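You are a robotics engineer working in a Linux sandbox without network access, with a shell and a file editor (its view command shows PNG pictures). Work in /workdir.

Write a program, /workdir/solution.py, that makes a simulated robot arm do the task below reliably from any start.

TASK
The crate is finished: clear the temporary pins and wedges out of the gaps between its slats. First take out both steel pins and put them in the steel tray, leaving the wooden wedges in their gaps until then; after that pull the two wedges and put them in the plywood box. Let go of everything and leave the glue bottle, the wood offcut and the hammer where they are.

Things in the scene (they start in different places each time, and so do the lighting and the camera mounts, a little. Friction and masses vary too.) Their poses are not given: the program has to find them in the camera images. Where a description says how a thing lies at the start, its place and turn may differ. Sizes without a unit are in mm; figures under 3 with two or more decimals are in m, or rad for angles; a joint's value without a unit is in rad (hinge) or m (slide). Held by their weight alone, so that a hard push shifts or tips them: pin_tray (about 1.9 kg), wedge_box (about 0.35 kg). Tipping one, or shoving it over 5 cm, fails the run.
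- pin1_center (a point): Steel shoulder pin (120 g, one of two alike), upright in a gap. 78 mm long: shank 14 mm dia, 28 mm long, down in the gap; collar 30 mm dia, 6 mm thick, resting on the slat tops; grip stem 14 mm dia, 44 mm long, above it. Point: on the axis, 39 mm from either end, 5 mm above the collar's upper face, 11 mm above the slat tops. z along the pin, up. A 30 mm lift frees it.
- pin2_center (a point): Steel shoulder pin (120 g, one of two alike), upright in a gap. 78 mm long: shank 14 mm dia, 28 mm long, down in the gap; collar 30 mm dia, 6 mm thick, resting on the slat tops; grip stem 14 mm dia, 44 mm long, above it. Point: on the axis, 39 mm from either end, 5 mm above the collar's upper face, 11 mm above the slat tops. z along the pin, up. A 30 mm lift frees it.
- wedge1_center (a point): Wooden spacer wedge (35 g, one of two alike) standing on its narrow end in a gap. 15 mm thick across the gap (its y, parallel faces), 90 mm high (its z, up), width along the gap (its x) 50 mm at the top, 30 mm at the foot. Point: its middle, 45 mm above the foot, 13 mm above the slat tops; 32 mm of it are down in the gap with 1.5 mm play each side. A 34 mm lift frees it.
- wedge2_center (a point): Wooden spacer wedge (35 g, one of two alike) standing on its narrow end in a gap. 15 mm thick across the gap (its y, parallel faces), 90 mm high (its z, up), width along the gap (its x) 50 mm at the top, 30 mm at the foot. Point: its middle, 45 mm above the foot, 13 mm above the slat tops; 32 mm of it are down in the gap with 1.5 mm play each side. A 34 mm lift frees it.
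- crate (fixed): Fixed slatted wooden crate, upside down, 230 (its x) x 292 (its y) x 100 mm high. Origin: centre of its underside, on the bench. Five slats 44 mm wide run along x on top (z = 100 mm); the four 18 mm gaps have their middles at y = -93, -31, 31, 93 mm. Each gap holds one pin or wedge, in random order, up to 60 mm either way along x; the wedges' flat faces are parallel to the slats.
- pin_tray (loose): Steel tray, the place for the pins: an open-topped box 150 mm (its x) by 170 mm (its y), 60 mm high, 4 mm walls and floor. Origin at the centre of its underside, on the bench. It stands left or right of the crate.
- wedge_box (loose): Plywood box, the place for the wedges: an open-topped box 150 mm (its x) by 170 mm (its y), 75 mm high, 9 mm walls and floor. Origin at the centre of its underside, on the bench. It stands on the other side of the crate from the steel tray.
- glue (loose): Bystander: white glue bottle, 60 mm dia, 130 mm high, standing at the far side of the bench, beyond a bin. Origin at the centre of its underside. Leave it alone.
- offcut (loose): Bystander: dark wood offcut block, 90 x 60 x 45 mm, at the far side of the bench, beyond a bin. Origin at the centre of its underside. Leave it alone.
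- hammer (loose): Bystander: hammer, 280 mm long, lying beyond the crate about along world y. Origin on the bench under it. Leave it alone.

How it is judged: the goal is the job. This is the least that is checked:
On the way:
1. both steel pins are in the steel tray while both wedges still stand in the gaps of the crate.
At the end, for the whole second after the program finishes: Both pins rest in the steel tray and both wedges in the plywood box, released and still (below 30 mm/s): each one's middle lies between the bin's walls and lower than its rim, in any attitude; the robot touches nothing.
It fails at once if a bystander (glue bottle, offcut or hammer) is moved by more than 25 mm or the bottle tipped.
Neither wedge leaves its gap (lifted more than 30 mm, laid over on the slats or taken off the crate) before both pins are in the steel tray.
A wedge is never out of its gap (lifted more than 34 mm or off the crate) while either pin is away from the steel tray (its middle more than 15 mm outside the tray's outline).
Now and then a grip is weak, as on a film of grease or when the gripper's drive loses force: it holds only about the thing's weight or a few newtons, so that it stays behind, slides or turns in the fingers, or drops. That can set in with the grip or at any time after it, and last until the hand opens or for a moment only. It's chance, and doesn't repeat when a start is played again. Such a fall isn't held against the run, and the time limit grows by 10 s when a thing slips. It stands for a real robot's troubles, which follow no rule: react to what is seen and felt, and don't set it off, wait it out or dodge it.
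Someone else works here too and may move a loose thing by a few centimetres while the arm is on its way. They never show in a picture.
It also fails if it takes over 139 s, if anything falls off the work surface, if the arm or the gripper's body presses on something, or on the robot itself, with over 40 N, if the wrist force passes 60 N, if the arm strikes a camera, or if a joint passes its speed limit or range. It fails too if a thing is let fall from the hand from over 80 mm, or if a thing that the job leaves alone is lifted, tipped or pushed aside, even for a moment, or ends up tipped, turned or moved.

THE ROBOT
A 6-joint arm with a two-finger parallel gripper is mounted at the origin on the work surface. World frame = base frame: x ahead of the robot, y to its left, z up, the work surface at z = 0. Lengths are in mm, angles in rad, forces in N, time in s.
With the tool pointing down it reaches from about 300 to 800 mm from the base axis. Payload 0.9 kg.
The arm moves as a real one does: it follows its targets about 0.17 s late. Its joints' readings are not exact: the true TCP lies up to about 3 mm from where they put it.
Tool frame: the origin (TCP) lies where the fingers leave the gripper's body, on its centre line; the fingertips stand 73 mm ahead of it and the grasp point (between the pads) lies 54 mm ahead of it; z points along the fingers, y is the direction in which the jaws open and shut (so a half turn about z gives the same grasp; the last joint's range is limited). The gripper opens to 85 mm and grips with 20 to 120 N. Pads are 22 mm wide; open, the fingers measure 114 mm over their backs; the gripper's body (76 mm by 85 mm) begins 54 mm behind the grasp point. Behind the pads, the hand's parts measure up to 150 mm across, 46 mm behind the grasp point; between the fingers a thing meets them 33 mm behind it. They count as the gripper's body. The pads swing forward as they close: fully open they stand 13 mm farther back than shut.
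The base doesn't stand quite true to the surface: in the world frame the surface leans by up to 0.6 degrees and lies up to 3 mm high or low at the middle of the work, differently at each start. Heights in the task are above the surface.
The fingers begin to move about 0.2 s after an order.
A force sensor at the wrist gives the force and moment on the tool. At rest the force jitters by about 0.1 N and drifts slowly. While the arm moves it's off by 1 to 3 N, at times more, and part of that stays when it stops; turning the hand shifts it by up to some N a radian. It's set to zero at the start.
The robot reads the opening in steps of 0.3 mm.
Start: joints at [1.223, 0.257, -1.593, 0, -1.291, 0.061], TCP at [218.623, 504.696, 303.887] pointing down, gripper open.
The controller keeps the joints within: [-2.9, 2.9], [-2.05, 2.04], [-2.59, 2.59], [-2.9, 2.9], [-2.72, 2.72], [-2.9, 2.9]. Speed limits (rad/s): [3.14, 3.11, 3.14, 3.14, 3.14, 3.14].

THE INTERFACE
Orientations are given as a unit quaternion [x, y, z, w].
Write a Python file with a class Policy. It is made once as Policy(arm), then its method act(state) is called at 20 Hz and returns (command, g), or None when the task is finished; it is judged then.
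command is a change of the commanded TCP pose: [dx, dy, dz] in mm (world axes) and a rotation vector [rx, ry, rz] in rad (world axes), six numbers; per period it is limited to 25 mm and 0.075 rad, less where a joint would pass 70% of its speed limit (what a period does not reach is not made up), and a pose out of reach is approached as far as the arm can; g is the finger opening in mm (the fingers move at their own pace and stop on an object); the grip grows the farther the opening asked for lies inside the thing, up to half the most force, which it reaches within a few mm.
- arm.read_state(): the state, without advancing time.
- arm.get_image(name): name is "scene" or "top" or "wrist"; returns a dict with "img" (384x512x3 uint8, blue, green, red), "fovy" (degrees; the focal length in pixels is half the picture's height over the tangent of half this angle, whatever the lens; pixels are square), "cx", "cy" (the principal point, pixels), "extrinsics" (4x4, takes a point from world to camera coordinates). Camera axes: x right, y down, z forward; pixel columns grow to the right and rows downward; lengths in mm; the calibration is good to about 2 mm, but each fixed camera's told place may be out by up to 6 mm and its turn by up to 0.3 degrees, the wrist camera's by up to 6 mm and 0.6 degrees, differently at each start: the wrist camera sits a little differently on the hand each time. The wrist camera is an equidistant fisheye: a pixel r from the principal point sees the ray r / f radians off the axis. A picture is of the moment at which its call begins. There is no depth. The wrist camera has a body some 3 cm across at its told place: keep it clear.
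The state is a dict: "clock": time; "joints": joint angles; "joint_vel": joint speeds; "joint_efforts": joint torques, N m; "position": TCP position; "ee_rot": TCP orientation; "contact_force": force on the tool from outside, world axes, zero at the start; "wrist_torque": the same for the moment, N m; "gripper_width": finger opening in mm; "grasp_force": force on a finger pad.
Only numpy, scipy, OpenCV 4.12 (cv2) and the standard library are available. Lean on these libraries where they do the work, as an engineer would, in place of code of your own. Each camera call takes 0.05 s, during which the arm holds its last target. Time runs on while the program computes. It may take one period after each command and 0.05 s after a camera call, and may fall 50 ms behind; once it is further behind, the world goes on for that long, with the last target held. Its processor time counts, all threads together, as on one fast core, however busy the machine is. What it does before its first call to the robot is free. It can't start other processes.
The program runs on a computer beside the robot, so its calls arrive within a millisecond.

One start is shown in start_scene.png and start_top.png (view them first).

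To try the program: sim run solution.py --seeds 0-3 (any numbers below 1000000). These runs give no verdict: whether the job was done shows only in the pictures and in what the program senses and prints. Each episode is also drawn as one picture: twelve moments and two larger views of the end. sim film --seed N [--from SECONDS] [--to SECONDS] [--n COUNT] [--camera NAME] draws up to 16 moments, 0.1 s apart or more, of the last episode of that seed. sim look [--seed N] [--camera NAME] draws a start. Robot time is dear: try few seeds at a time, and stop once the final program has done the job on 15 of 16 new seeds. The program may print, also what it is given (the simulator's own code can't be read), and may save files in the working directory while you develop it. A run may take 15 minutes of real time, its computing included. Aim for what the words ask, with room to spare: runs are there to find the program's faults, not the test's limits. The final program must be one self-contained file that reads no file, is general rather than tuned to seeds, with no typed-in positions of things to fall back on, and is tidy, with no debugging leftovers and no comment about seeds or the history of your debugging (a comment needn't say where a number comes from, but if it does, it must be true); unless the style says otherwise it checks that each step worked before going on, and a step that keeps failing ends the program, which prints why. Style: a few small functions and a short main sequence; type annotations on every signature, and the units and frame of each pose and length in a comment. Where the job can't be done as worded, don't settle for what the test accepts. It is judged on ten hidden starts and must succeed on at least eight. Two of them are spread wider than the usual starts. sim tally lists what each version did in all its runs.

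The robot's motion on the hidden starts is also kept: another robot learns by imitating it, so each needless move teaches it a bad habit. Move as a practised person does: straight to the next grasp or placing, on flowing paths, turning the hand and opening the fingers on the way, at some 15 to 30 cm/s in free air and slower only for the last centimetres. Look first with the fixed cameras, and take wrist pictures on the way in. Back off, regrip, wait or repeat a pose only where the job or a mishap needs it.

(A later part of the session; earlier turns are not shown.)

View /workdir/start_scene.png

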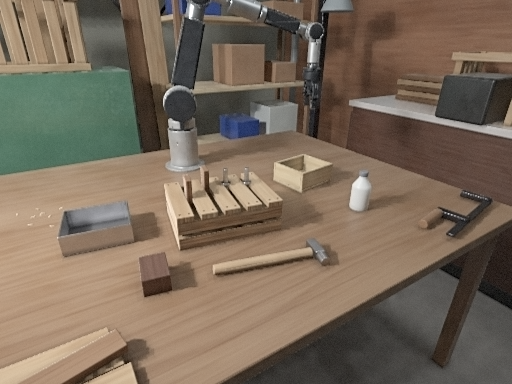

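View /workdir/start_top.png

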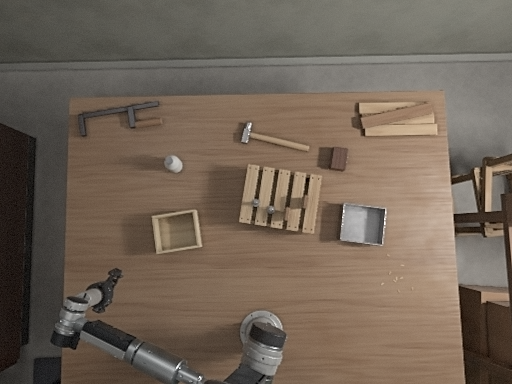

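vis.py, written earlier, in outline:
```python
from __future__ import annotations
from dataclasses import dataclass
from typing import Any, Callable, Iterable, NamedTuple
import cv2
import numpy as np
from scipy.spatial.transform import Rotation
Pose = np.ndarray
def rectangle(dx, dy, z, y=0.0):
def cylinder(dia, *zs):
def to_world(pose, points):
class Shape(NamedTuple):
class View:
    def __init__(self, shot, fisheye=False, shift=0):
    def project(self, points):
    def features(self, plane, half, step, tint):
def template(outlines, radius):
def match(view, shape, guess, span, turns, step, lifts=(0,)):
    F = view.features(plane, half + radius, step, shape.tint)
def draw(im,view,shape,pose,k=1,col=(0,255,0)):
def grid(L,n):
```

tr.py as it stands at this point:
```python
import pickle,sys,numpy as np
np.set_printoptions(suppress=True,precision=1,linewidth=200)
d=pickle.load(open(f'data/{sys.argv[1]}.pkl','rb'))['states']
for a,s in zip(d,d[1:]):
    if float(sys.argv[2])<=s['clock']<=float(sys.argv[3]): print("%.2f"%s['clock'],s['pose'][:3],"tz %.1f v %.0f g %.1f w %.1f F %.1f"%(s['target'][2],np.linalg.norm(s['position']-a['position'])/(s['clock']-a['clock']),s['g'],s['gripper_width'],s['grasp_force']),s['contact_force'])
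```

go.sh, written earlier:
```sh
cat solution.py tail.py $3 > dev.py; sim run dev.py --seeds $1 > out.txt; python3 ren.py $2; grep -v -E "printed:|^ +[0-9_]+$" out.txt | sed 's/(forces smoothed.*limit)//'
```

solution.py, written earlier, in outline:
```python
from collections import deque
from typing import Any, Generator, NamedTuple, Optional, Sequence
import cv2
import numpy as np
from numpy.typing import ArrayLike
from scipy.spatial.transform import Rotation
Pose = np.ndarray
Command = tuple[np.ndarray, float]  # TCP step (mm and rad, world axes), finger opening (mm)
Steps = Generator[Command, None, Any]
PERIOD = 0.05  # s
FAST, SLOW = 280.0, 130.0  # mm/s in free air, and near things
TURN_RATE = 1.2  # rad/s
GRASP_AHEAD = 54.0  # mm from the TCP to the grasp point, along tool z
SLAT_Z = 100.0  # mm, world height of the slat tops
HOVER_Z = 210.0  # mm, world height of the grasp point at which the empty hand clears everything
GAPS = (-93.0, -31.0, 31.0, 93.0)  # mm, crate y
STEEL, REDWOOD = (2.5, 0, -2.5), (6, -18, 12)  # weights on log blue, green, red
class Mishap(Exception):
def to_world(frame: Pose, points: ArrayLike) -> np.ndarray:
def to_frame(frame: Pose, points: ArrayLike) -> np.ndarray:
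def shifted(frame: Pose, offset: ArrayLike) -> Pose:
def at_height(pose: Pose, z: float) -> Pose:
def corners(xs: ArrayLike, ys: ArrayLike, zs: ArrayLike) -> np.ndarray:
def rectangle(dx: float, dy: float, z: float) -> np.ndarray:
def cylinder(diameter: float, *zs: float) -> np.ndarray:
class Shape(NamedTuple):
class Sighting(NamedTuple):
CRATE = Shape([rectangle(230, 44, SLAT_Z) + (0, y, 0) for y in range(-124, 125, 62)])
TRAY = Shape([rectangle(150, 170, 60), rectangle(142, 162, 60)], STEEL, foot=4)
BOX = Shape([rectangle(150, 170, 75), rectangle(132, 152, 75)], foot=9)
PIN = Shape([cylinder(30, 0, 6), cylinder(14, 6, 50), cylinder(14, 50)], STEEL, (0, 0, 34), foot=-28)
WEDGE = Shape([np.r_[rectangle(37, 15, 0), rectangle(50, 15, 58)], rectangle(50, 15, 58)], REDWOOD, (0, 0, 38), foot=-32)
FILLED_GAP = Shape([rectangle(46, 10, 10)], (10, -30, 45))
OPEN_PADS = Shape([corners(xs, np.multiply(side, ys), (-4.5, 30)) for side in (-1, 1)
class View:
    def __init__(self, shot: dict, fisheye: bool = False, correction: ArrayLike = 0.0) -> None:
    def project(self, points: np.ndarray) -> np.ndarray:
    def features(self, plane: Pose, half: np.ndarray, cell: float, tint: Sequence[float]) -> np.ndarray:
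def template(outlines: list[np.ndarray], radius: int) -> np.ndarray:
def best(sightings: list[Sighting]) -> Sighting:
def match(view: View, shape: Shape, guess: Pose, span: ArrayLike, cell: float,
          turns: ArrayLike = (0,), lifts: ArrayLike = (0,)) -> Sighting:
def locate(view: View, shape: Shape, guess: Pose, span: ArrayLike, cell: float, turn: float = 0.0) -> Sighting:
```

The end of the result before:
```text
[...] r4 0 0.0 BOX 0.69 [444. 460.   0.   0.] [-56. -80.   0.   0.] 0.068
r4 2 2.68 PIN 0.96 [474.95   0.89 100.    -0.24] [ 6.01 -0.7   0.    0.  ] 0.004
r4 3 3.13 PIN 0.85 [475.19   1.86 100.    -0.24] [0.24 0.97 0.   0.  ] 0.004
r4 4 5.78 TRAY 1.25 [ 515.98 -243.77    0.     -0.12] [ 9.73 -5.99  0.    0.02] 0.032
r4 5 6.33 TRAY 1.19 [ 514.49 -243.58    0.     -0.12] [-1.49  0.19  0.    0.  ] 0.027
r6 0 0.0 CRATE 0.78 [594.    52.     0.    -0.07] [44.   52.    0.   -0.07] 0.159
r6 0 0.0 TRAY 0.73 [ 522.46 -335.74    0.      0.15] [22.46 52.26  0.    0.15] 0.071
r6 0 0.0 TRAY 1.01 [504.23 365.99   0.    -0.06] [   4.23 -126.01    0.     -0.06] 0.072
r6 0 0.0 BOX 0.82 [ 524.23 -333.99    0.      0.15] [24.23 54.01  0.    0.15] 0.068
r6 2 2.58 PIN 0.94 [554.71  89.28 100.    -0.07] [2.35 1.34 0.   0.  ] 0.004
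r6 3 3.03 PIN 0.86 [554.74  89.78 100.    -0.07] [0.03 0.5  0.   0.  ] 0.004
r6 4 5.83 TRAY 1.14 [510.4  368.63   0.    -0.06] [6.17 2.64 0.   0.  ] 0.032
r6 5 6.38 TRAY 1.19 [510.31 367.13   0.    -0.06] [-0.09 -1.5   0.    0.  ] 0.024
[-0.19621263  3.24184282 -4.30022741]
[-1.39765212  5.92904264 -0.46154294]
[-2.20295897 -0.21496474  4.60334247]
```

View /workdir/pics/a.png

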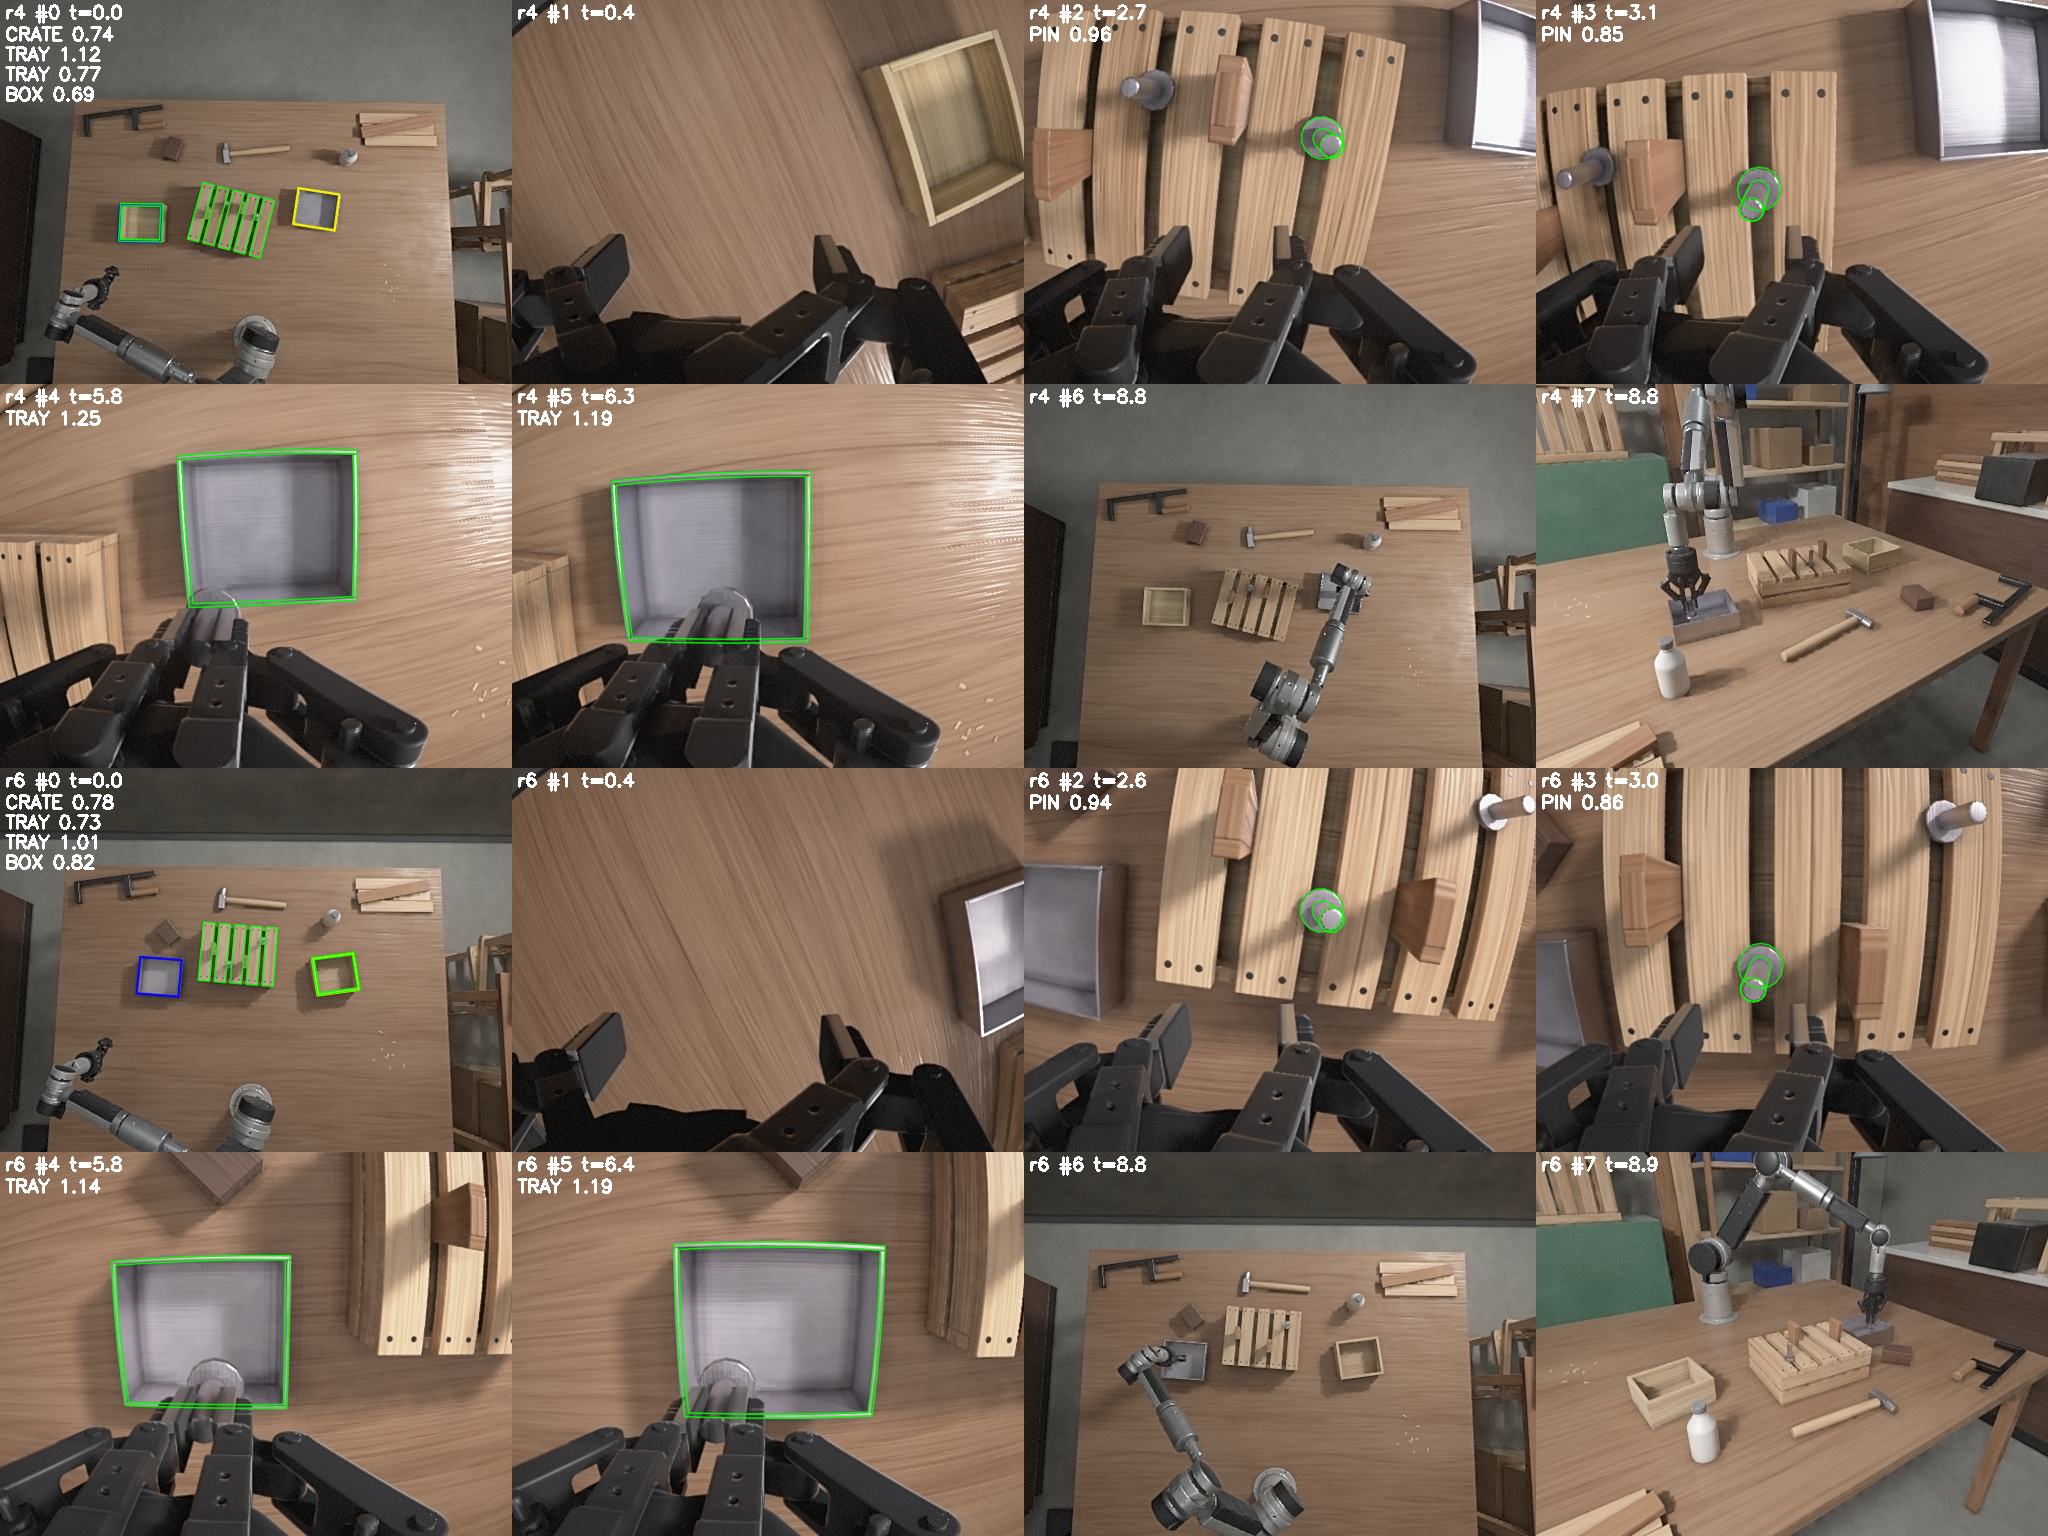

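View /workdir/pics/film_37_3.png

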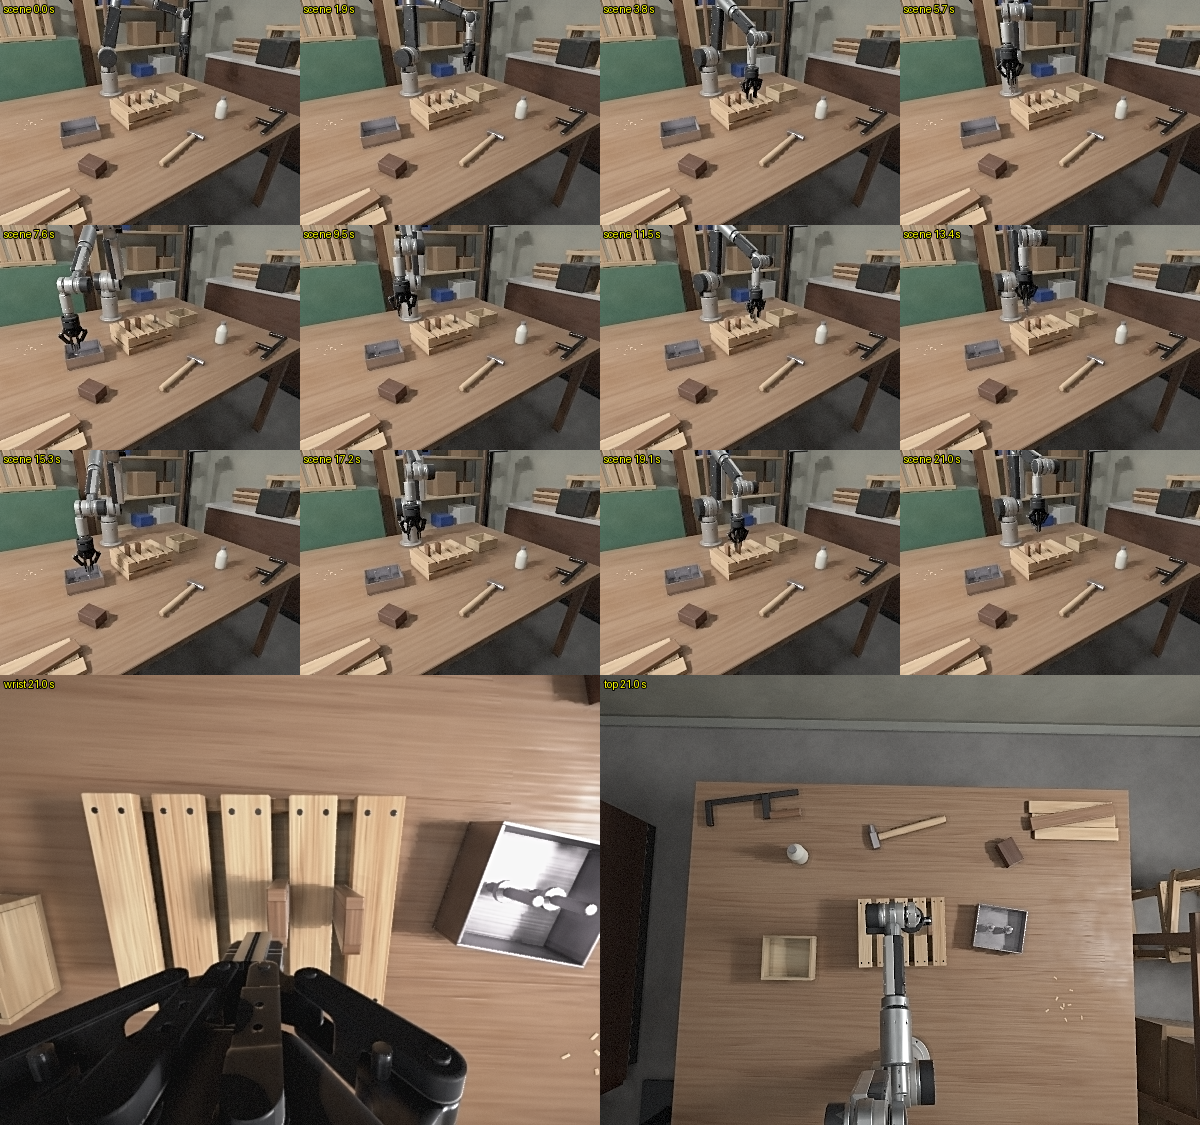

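```bash
cd /workdir; cat > t5.py <<'E'
import solution as S, pickle, numpy as np, cv2
np.set_printoptions(suppress=True,precision=1,linewidth=200)
L=[]
for f in 'r0 r1 x2 r3 r4 r5 r6 r7 r8 r9 r10'.split():
    d=pickle.load(open(f'data/{f}.pkl','rb')); c=d['finds'][0][3]; o=[]
    for i,name,sc,p,g,t in d['finds'][4:]:
        v=S.View(d['shots'][i][1],True,d['corr'])
        if name in('PIN','WEDGE'): r=S.match(v,S.CRATE,c,(16,16),1.5,(-.01,0,.01),np.arange(-12,13,2)); o.append('c%d'%r.pose[2])
        else: r=S.match(v,getattr(S,name),p,(8,8),1,(0,),np.arange(-14,15,2)); o.append('%s%d'%(name[0],r.pose[2]))
        if i==5: L.append(cv2.resize(d['shots'][i][1]['img'][180:320,150:290],None,fx=2.2,fy=2.2))
    print(f,*o, '|', *["%.2f"%x[2] for x in d['finds'][4:]])
from vis import grid
cv2.imwrite('pics/a.png',grid(L,6))
E
python3 t5.py; python3 tr.py r6 3.8 5.6; python3 tr.py r4 4.0 4.7
```

View /workdir/pics/a.png

```text
r0 c0 c0 T-2 T-2 c0 c0 T-2 T-2 c-2 c-2 B2 B0 c-2 c-2 B6 B4 | 0.97 0.89 1.00 1.20 0.86 0.85 0.99 1.21 1.25 1.12 0.50 0.67 1.04 0.95 0.50 0.65
r1 c-2 c-2 T0 T-2 c-2 c-2 T0 T0 c-2 c-2 B-2 B-2 c-2 c-2 B0 B0 | 0.78 0.69 1.21 1.18 0.82 0.66 1.40 1.19 1.16 1.19 0.70 0.65 1.07 1.22 0.64 0.75
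x2 c-4 c-2 T-2 T-8 | 0.84 0.85 1.09 1.07
r3 c-8 c-4 T-4 T-4 c-6 c-6 T-8 T-6 c-6 c-4 | 0.71 0.75 1.10 1.03 0.82 0.78 1.22 1.08 0.99 0.87
r4 c2 c4 T4 T4 | 0.96 0.85 1.25 1.19
r5 c-4 c-4 T2 T0 c-4 c-2 T4 T2 | 0.87 0.78 0.90 1.15 0.84 0.80 0.86 1.13
r6 c0 c0 T4 T4 | 0.94 0.86 1.14 1.19
r7 c0 c0 T-4 T-2 c0 c0 T-2 T-2 c0 c0 B2 B2 c0 c2 B4 B4 | 0.93 0.87 1.14 1.12 0.87 0.85 1.28 1.18 1.07 1.07 0.64 0.70 0.96 1.06 0.65 0.70
r8 c-4 c-4 T-2 T-2 c-4 c-4 T-2 T-4 c-2 c-2 B-2 B-2 c-4 c-2 B-2 B-2 | 0.89 0.86 1.28 1.31 0.85 0.86 1.30 1.28 0.72 0.92 0.63 0.61 0.88 0.96 0.84 0.64
r9 c-4 c-2 T-2 T-4 c-2 c-2 T-2 T-4 c-2 c-2 B2 B-2 c-4 c-2 B-2 B0 | 0.83 0.70 1.22 1.09 0.89 0.73 1.08 1.01 0.50 0.75 0.66 0.64 0.74 0.80 0.76 0.68
r10 c0 c-12 T0 T-2 c0 c0 T-2 T0 c-2 c-4 B4 B2 c-4 c-2 B6 B2 | 1.04 0.89 1.18 1.20 0.94 0.85 1.29 1.26 1.09 1.12 0.63 0.75 1.05 1.13 0.59 0.71
3.83 [554.9  89.9 135.2] tz 134.0 v 6 g 0.0 w 40.0 F 0.0 [ 0.4 -1.  -0.1]
3.88 [555.   89.9 135.1] tz 134.0 v 2 g 0.0 w 34.1 F 0.0 [ 0.5 -0.9 -0.1]
3.93 [555.1  89.9 135.1] tz 134.0 v 1 g 0.0 w 26.7 F 0.0 [ 0.6 -0.9 -0.2]
3.98 [555.1  89.9 135. ] tz 134.0 v 1 g 0.0 w 19.3 F 0.0 [ 0.5 -0.9 -0.2]
4.03 [555.1  90.  135.1] tz 134.1 v 2 g 0.0 w 12.5 F 60.7 [-0.8  0.1  6. ]
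4.08 [555.2  89.9 135.1] tz 134.7 v 1 g 0.0 w 12.5 F 58.8 [ 0.2 -0.2  6.5]
4.13 [555.2  89.9 135.1] tz 136.1 v 0 g 0.0 w 12.5 F 58.8 [ 0.2 -0.3  6.3]
4.18 [555.2  89.9 135.1] tz 138.7 v 0 g 0.0 w 12.5 F 58.8 [ 0.2 -0.3  6.2]
4.23 [555.2  89.9 135.1] tz 142.6 v 0 g 0.0 w 12.5 F 58.8 [ 0.3 -0.3  6.3]
4.28 [555.2  89.9 135.1] tz 147.6 v 0 g 0.0 w 12.5 F 58.8 [ 0.3 -0.2  6.2]
4.33 [554.9  89.9 135.1] tz 153.9 v 5 g 0.0 w 12.5 F 58.7 [ 2.2 -0.4  4.6]
4.38 [553.2  89.5 135.6] tz 161.4 v 30 g 0.0 w 12.5 F 58.4 [ 0.4 -0.6 -2.1]
4.43 [551.9  89.2 138.2] tz 170.4 v 55 g 0.0 w 12.5 F 58.4 [-0.  -0.6 -2.4]
4.48 [552.1  89.2 143.4] tz 181.0 v 104 g 0.0 w 12.5 F 58.4 [ 0.4 -1.  -2.5]
4.53 [552.8  89.4 150.6] tz 193.0 v 146 g 0.0 w 12.5 F 58.4 [-0.1 -0.9 -2.1]
4.58 [553.5  89.6 159.4] tz 205.7 v 175 g 0.0 w 12.5 F 58.4 [ 0.3 -1.2 -1.4]
4.63 [554.   89.7 169. ] tz 217.8 v 193 g 0.0 w 12.5 F 58.4 [ 0.2 -0.9 -1.4]
4.68 [554.2  89.7 179.5] tz 228.2 v 210 g 0.0 w 12.5 F 58.4 [-0.2 -1.1 -1.5]
4.73 [554.3  89.7 190.8] tz 236.0 v 226 g 0.0 w 13.1 F 30.7 [ 0.2 -0.6 -1.1]
4.78 [554.6  89.9 202.5] tz 241.1 v 234 g 0.0 w 13.6 F 12.1 [ 0.9 -1.5 -0.6]
4.83 [554.7  91.1 213.8] tz 243.8 v 227 g 0.0 w 13.6 F 9.1 [ 1.2 -1.7 -0.3]
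4.88 [554.5  94.1 223.6] tz 244.8 v 206 g 0.0 w 11.9 F 59.7 [ 1.2 -1.6 -0.6]
4.93 [553.8  99.4 231.4] tz 245.0 v 190 g 0.0 w 11.9 F 59.7 [ 1.1 -1.8 -0.1]
4.98 [552.7 107.3 237.1] tz 245.0 v 196 g 0.0 w 11.9 F 59.7 [ 1.  -2.2 -1.1]
5.03 [551.1 117.5 240.7] tz 245.0 v 218 g 0.0 w 11.9 F 59.7 [ 0.9 -1.6 -0.4]
5.08 [549.2 129.2 243. ] tz 245.0 v 242 g 0.0 w 11.9 F 59.7 [ 1.3 -1.7 -1.3]
5.13 [547.1 142.  245.1] tz 245.0 v 261 g 0.0 w 11.9 F 59.8 [ 1.4 -1.6 -2. ]
5.18 [545.1 155.3 246.9] tz 245.0 v 272 g 0.0 w 11.9 F 59.8 [-0.1 -1.8 -1.5]
5.23 [543.  169.  247.9] tz 245.0 v 277 g 0.0 w 11.9 F 59.8 [ 0.2 -1.1 -1.9]
5.28 [540.8 182.7 248.3] tz 245.0 v 279 g 0.0 w 11.9 F 59.8 [ 0.7 -0.4 -1.7]
5.33 [538.6 196.5 248.3] tz 245.0 v 279 g 0.0 w 11.9 F 59.8 [ 0.4 -0.8 -2.4]
5.38 [536.4 210.3 248.3] tz 245.0 v 280 g 0.0 w 11.9 F 59.8 [ 1.5 -1.1 -1.8]
5.43 [534.2 224.2 248.3] tz 245.0 v 280 g 0.0 w 11.9 F 59.8 [ 1.2 -0.9 -1.7]
5.48 [532.  238.  248.3] tz 245.0 v 280 g 0.0 w 11.9 F 59.8 [ 1.3 -1.6 -1. ]
5.53 [529.9 251.8 248.4] tz 245.0 v 280 g 0.0 w 11.9 F 59.8 [ 0.5 -0.7 -0.4]
5.58 [527.7 265.6 248.4] tz 245.0 v 280 g 0.0 w 11.9 F 59.8 [ 1.  -1.5 -0.5]
4.03 [475.5   1.9 135. ] tz 134.0 v 1 g 0.0 w 26.7 F 0.0 [ 0.2  1.1 -0.2]
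4.08 [475.5   1.9 135. ] tz 134.0 v 1 g 0.0 w 19.3 F 0.0 [ 0.1  1.1 -0.2]
4.13 [475.6   1.9 135.1] tz 134.1 v 2 g 0.0 w 12.5 F 60.7 [-1.6  1.8  7. ]
4.18 [475.6   1.9 135. ] tz 134.7 v 1 g 0.0 w 12.5 F 58.8 [-0.2  2.   8.4]
4.23 [475.6   1.9 135. ] tz 136.1 v 0 g 0.0 w 12.5 F 58.8 [-0.2  2.   8.2]
4.28 [475.6   1.9 135. ] tz 138.7 v 0 g 0.0 w 12.5 F 58.8 [-0.1  2.   8.2]
4.33 [475.6   1.9 135. ] tz 142.6 v 0 g 0.0 w 12.5 F 58.8 [-0.1  2.1  8.2]
4.38 [475.6   1.9 135. ] tz 147.6 v 0 g 0.0 w 12.5 F 58.8 [-0.1  2.1  8.1]
4.43 [475.2   1.8 135.1] tz 153.9 v 7 g 0.0 w 12.5 F 58.4 [1.9 0.8 0.9]
4.48 [473.2   1.7 135.9] tz 161.4 v 36 g 0.0 w 12.5 F 58.3 [-0.4  1.2 -2.7]
4.53 [472.2   1.6 138.8] tz 170.4 v 62 g 0.0 w 12.5 F 58.4 [-0.1  1.2 -2.7]
4.58 [472.5   1.6 144.2] tz 181.0 v 108 g 0.0 w 12.5 F 58.4 [ 0.1  1.7 -2.7]
4.63 [473.3   1.7 151.4] tz 193.0 v 145 g 0.0 w 12.5 F 58.4 [ 0.8  1.2 -1.8]
4.68 [474.    1.7 159.8] tz 205.7 v 169 g 0.0 w 12.5 F 58.4 [ 0.7  0.7 -1.9]
```

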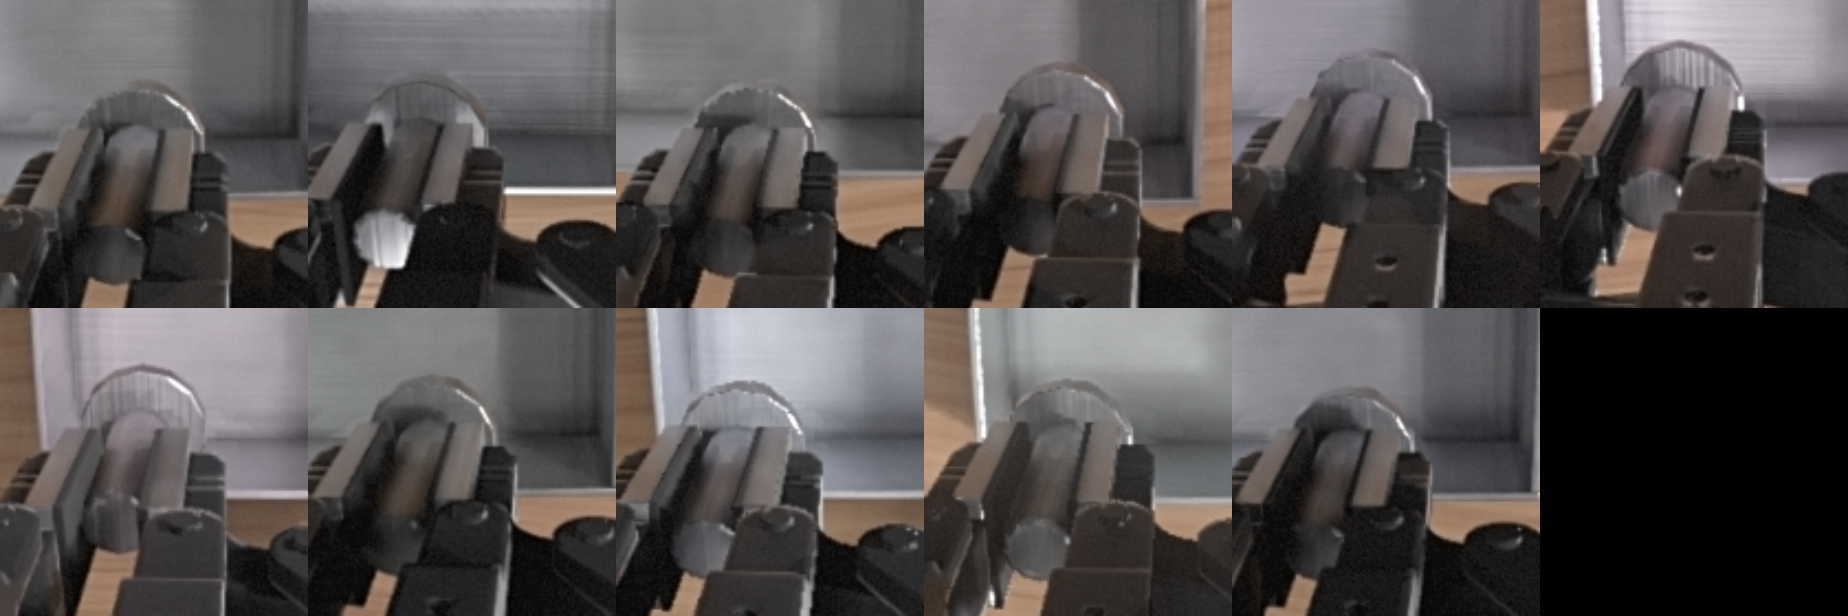

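```bash
cd /workdir; python3 - <<'E'
import pickle
for f in 'r0 r1 r3 r4 r5 r6 r7 r8 r9 r10'.split():
    d=pickle.load(open(f'data/{f}.pkl','rb'))['states']; print(f,[(round(s['clock'],2),round(s['grasp_force'])) for s in d if s['holding'] and s['grasp_force']<50][:8])
E
cat > x.py <<'E'
def clear_crate(hand):
    jobs = survey(View(hand.arm.get_image("top"))); hand.calibrate(); rng=np.random.default_rng()
    for home, parts in jobs:
        for part in parts:
            yield from pick(hand, part)
            hand.holding=False
            goal=at_height(home.pose,245 if part.shape is PIN else 222); n=int(np.linalg.norm((goal-hand.trail[-1])[:2])/14)
            for k in range(int(rng.uniform(0,1)**1.3*(n+2))): yield hand.step(goal,FAST)
            hand.opening=17.
            for k in range(7): yield hand.step(goal,FAST)
            at=hand.pose(); hand.opening=85.
            yield from hand.head_for(at_height(shifted(at,(-30,0,0)),300),FAST,3)
            hand.look(); yield from hand.wait(1.0); hand.look()
E
sh go.sh 11-18 d x.py
cat > t6.py <<'E'
import pickle,cv2,sys
from vis import grid
L=[]
for s in sys.argv[2:]:
    d=pickle.load(open(f'data/d{s}.pkl','rb'))['shots']
    for i in (5,9,13,17):
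        if i<len(d):
            im=d[i][1]['img'].copy(); m=cv2.absdiff(cv2.blur(im,(5,5)),cv2.blur(d[i-1][1]['img'],(5,5))).max(2)
            cv2.putText(im,f"{s}#{i} mv{(m>45).sum()}",(5,18),0,.6,(255,255,255),2); L.append(im)
cv2.imwrite(sys.argv[1],grid(L,4))
E
python3 t6.py pics/a.png 11 12 13 14; python3 t6.py pics/b.png 15 16 17 18
```

View /workdir/pics/a.png

View /workdir/pics/b.png

```text
r0 []
r1 []
r3 [(5.97, 47), (6.03, 13), (6.08, 11), (19.12, 18), (19.18, 3), (19.23, 1), (19.27, 1), (19.32, 1)]
r4 [(4.93, 14), (4.98, 10), (5.03, 8)]
r5 []
r6 [(4.73, 31), (4.78, 12), (4.83, 9)]
r7 []
r8 []
r9 [(12.16, 39), (12.21, 37), (12.26, 37), (12.31, 37), (12.36, 37), (12.41, 37), (12.46, 37), (12.51, 37)]
r10 []
seed 11: ran (25.14 s, 0.39 s of it while the program computed)
  peaks : {'wrist_N': 9.35, 'joint_speed': 0.21}
seed 12: ran (28.37 s, 0.42 s of it while the program computed)
  peaks : {'wrist_N': 9.21, 'joint_speed': 0.22}
seed 13: ran (22.94 s, 0.39 s of it while the program computed)
  peaks : {'wrist_N': 8.28, 'joint_speed': 0.21}
    Stopped: the part slipped out of the fingers
seed 14: ran (27.57 s, 0.38 s of it while the program computed)
  peaks : {'wrist_N': 7.22, 'joint_speed': 0.2}
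seed 15: ran (30.22 s, 0.37 s of it while the program computed)
  peaks : {'wrist_N': 8.2, 'joint_speed': 0.22}
seed 16: ran (26.49 s, 0.39 s of it while the program computed)
  peaks : {'wrist_N': 28.37, 'joint_speed': 0.23}; upsets: ['pin_tray was moved 20 mm at 5.8 s']
seed 17: ran (27.22 s, 0.38 s of it while the program computed)
  peaks : {'wrist_N': 8.26, 'joint_speed': 0.2}
seed 18: ran (26.05 s, 0.4 s of it while the program computed)
  peaks : {'wrist_N': 8.81, 'joint_speed': 0.28}
seed 11 drawn, picture: /workdir/pics/film_45_11.png
seed 12 drawn, picture: /workdir/pics/film_45_12.png
seed 13 drawn, picture: /workdir/pics/film_45_13.png
seed 14 drawn, picture: /workdir/pics/film_45_14.png
seed 15 drawn, picture: /workdir/pics/film_45_15.png
seed 16 drawn, picture: /workdir/pics/film_45_16.png
seed 17 drawn, picture: /workdir/pics/film_45_17.png
seed 18 drawn, picture: /workdir/pics/film_45_18.png
8 run
```

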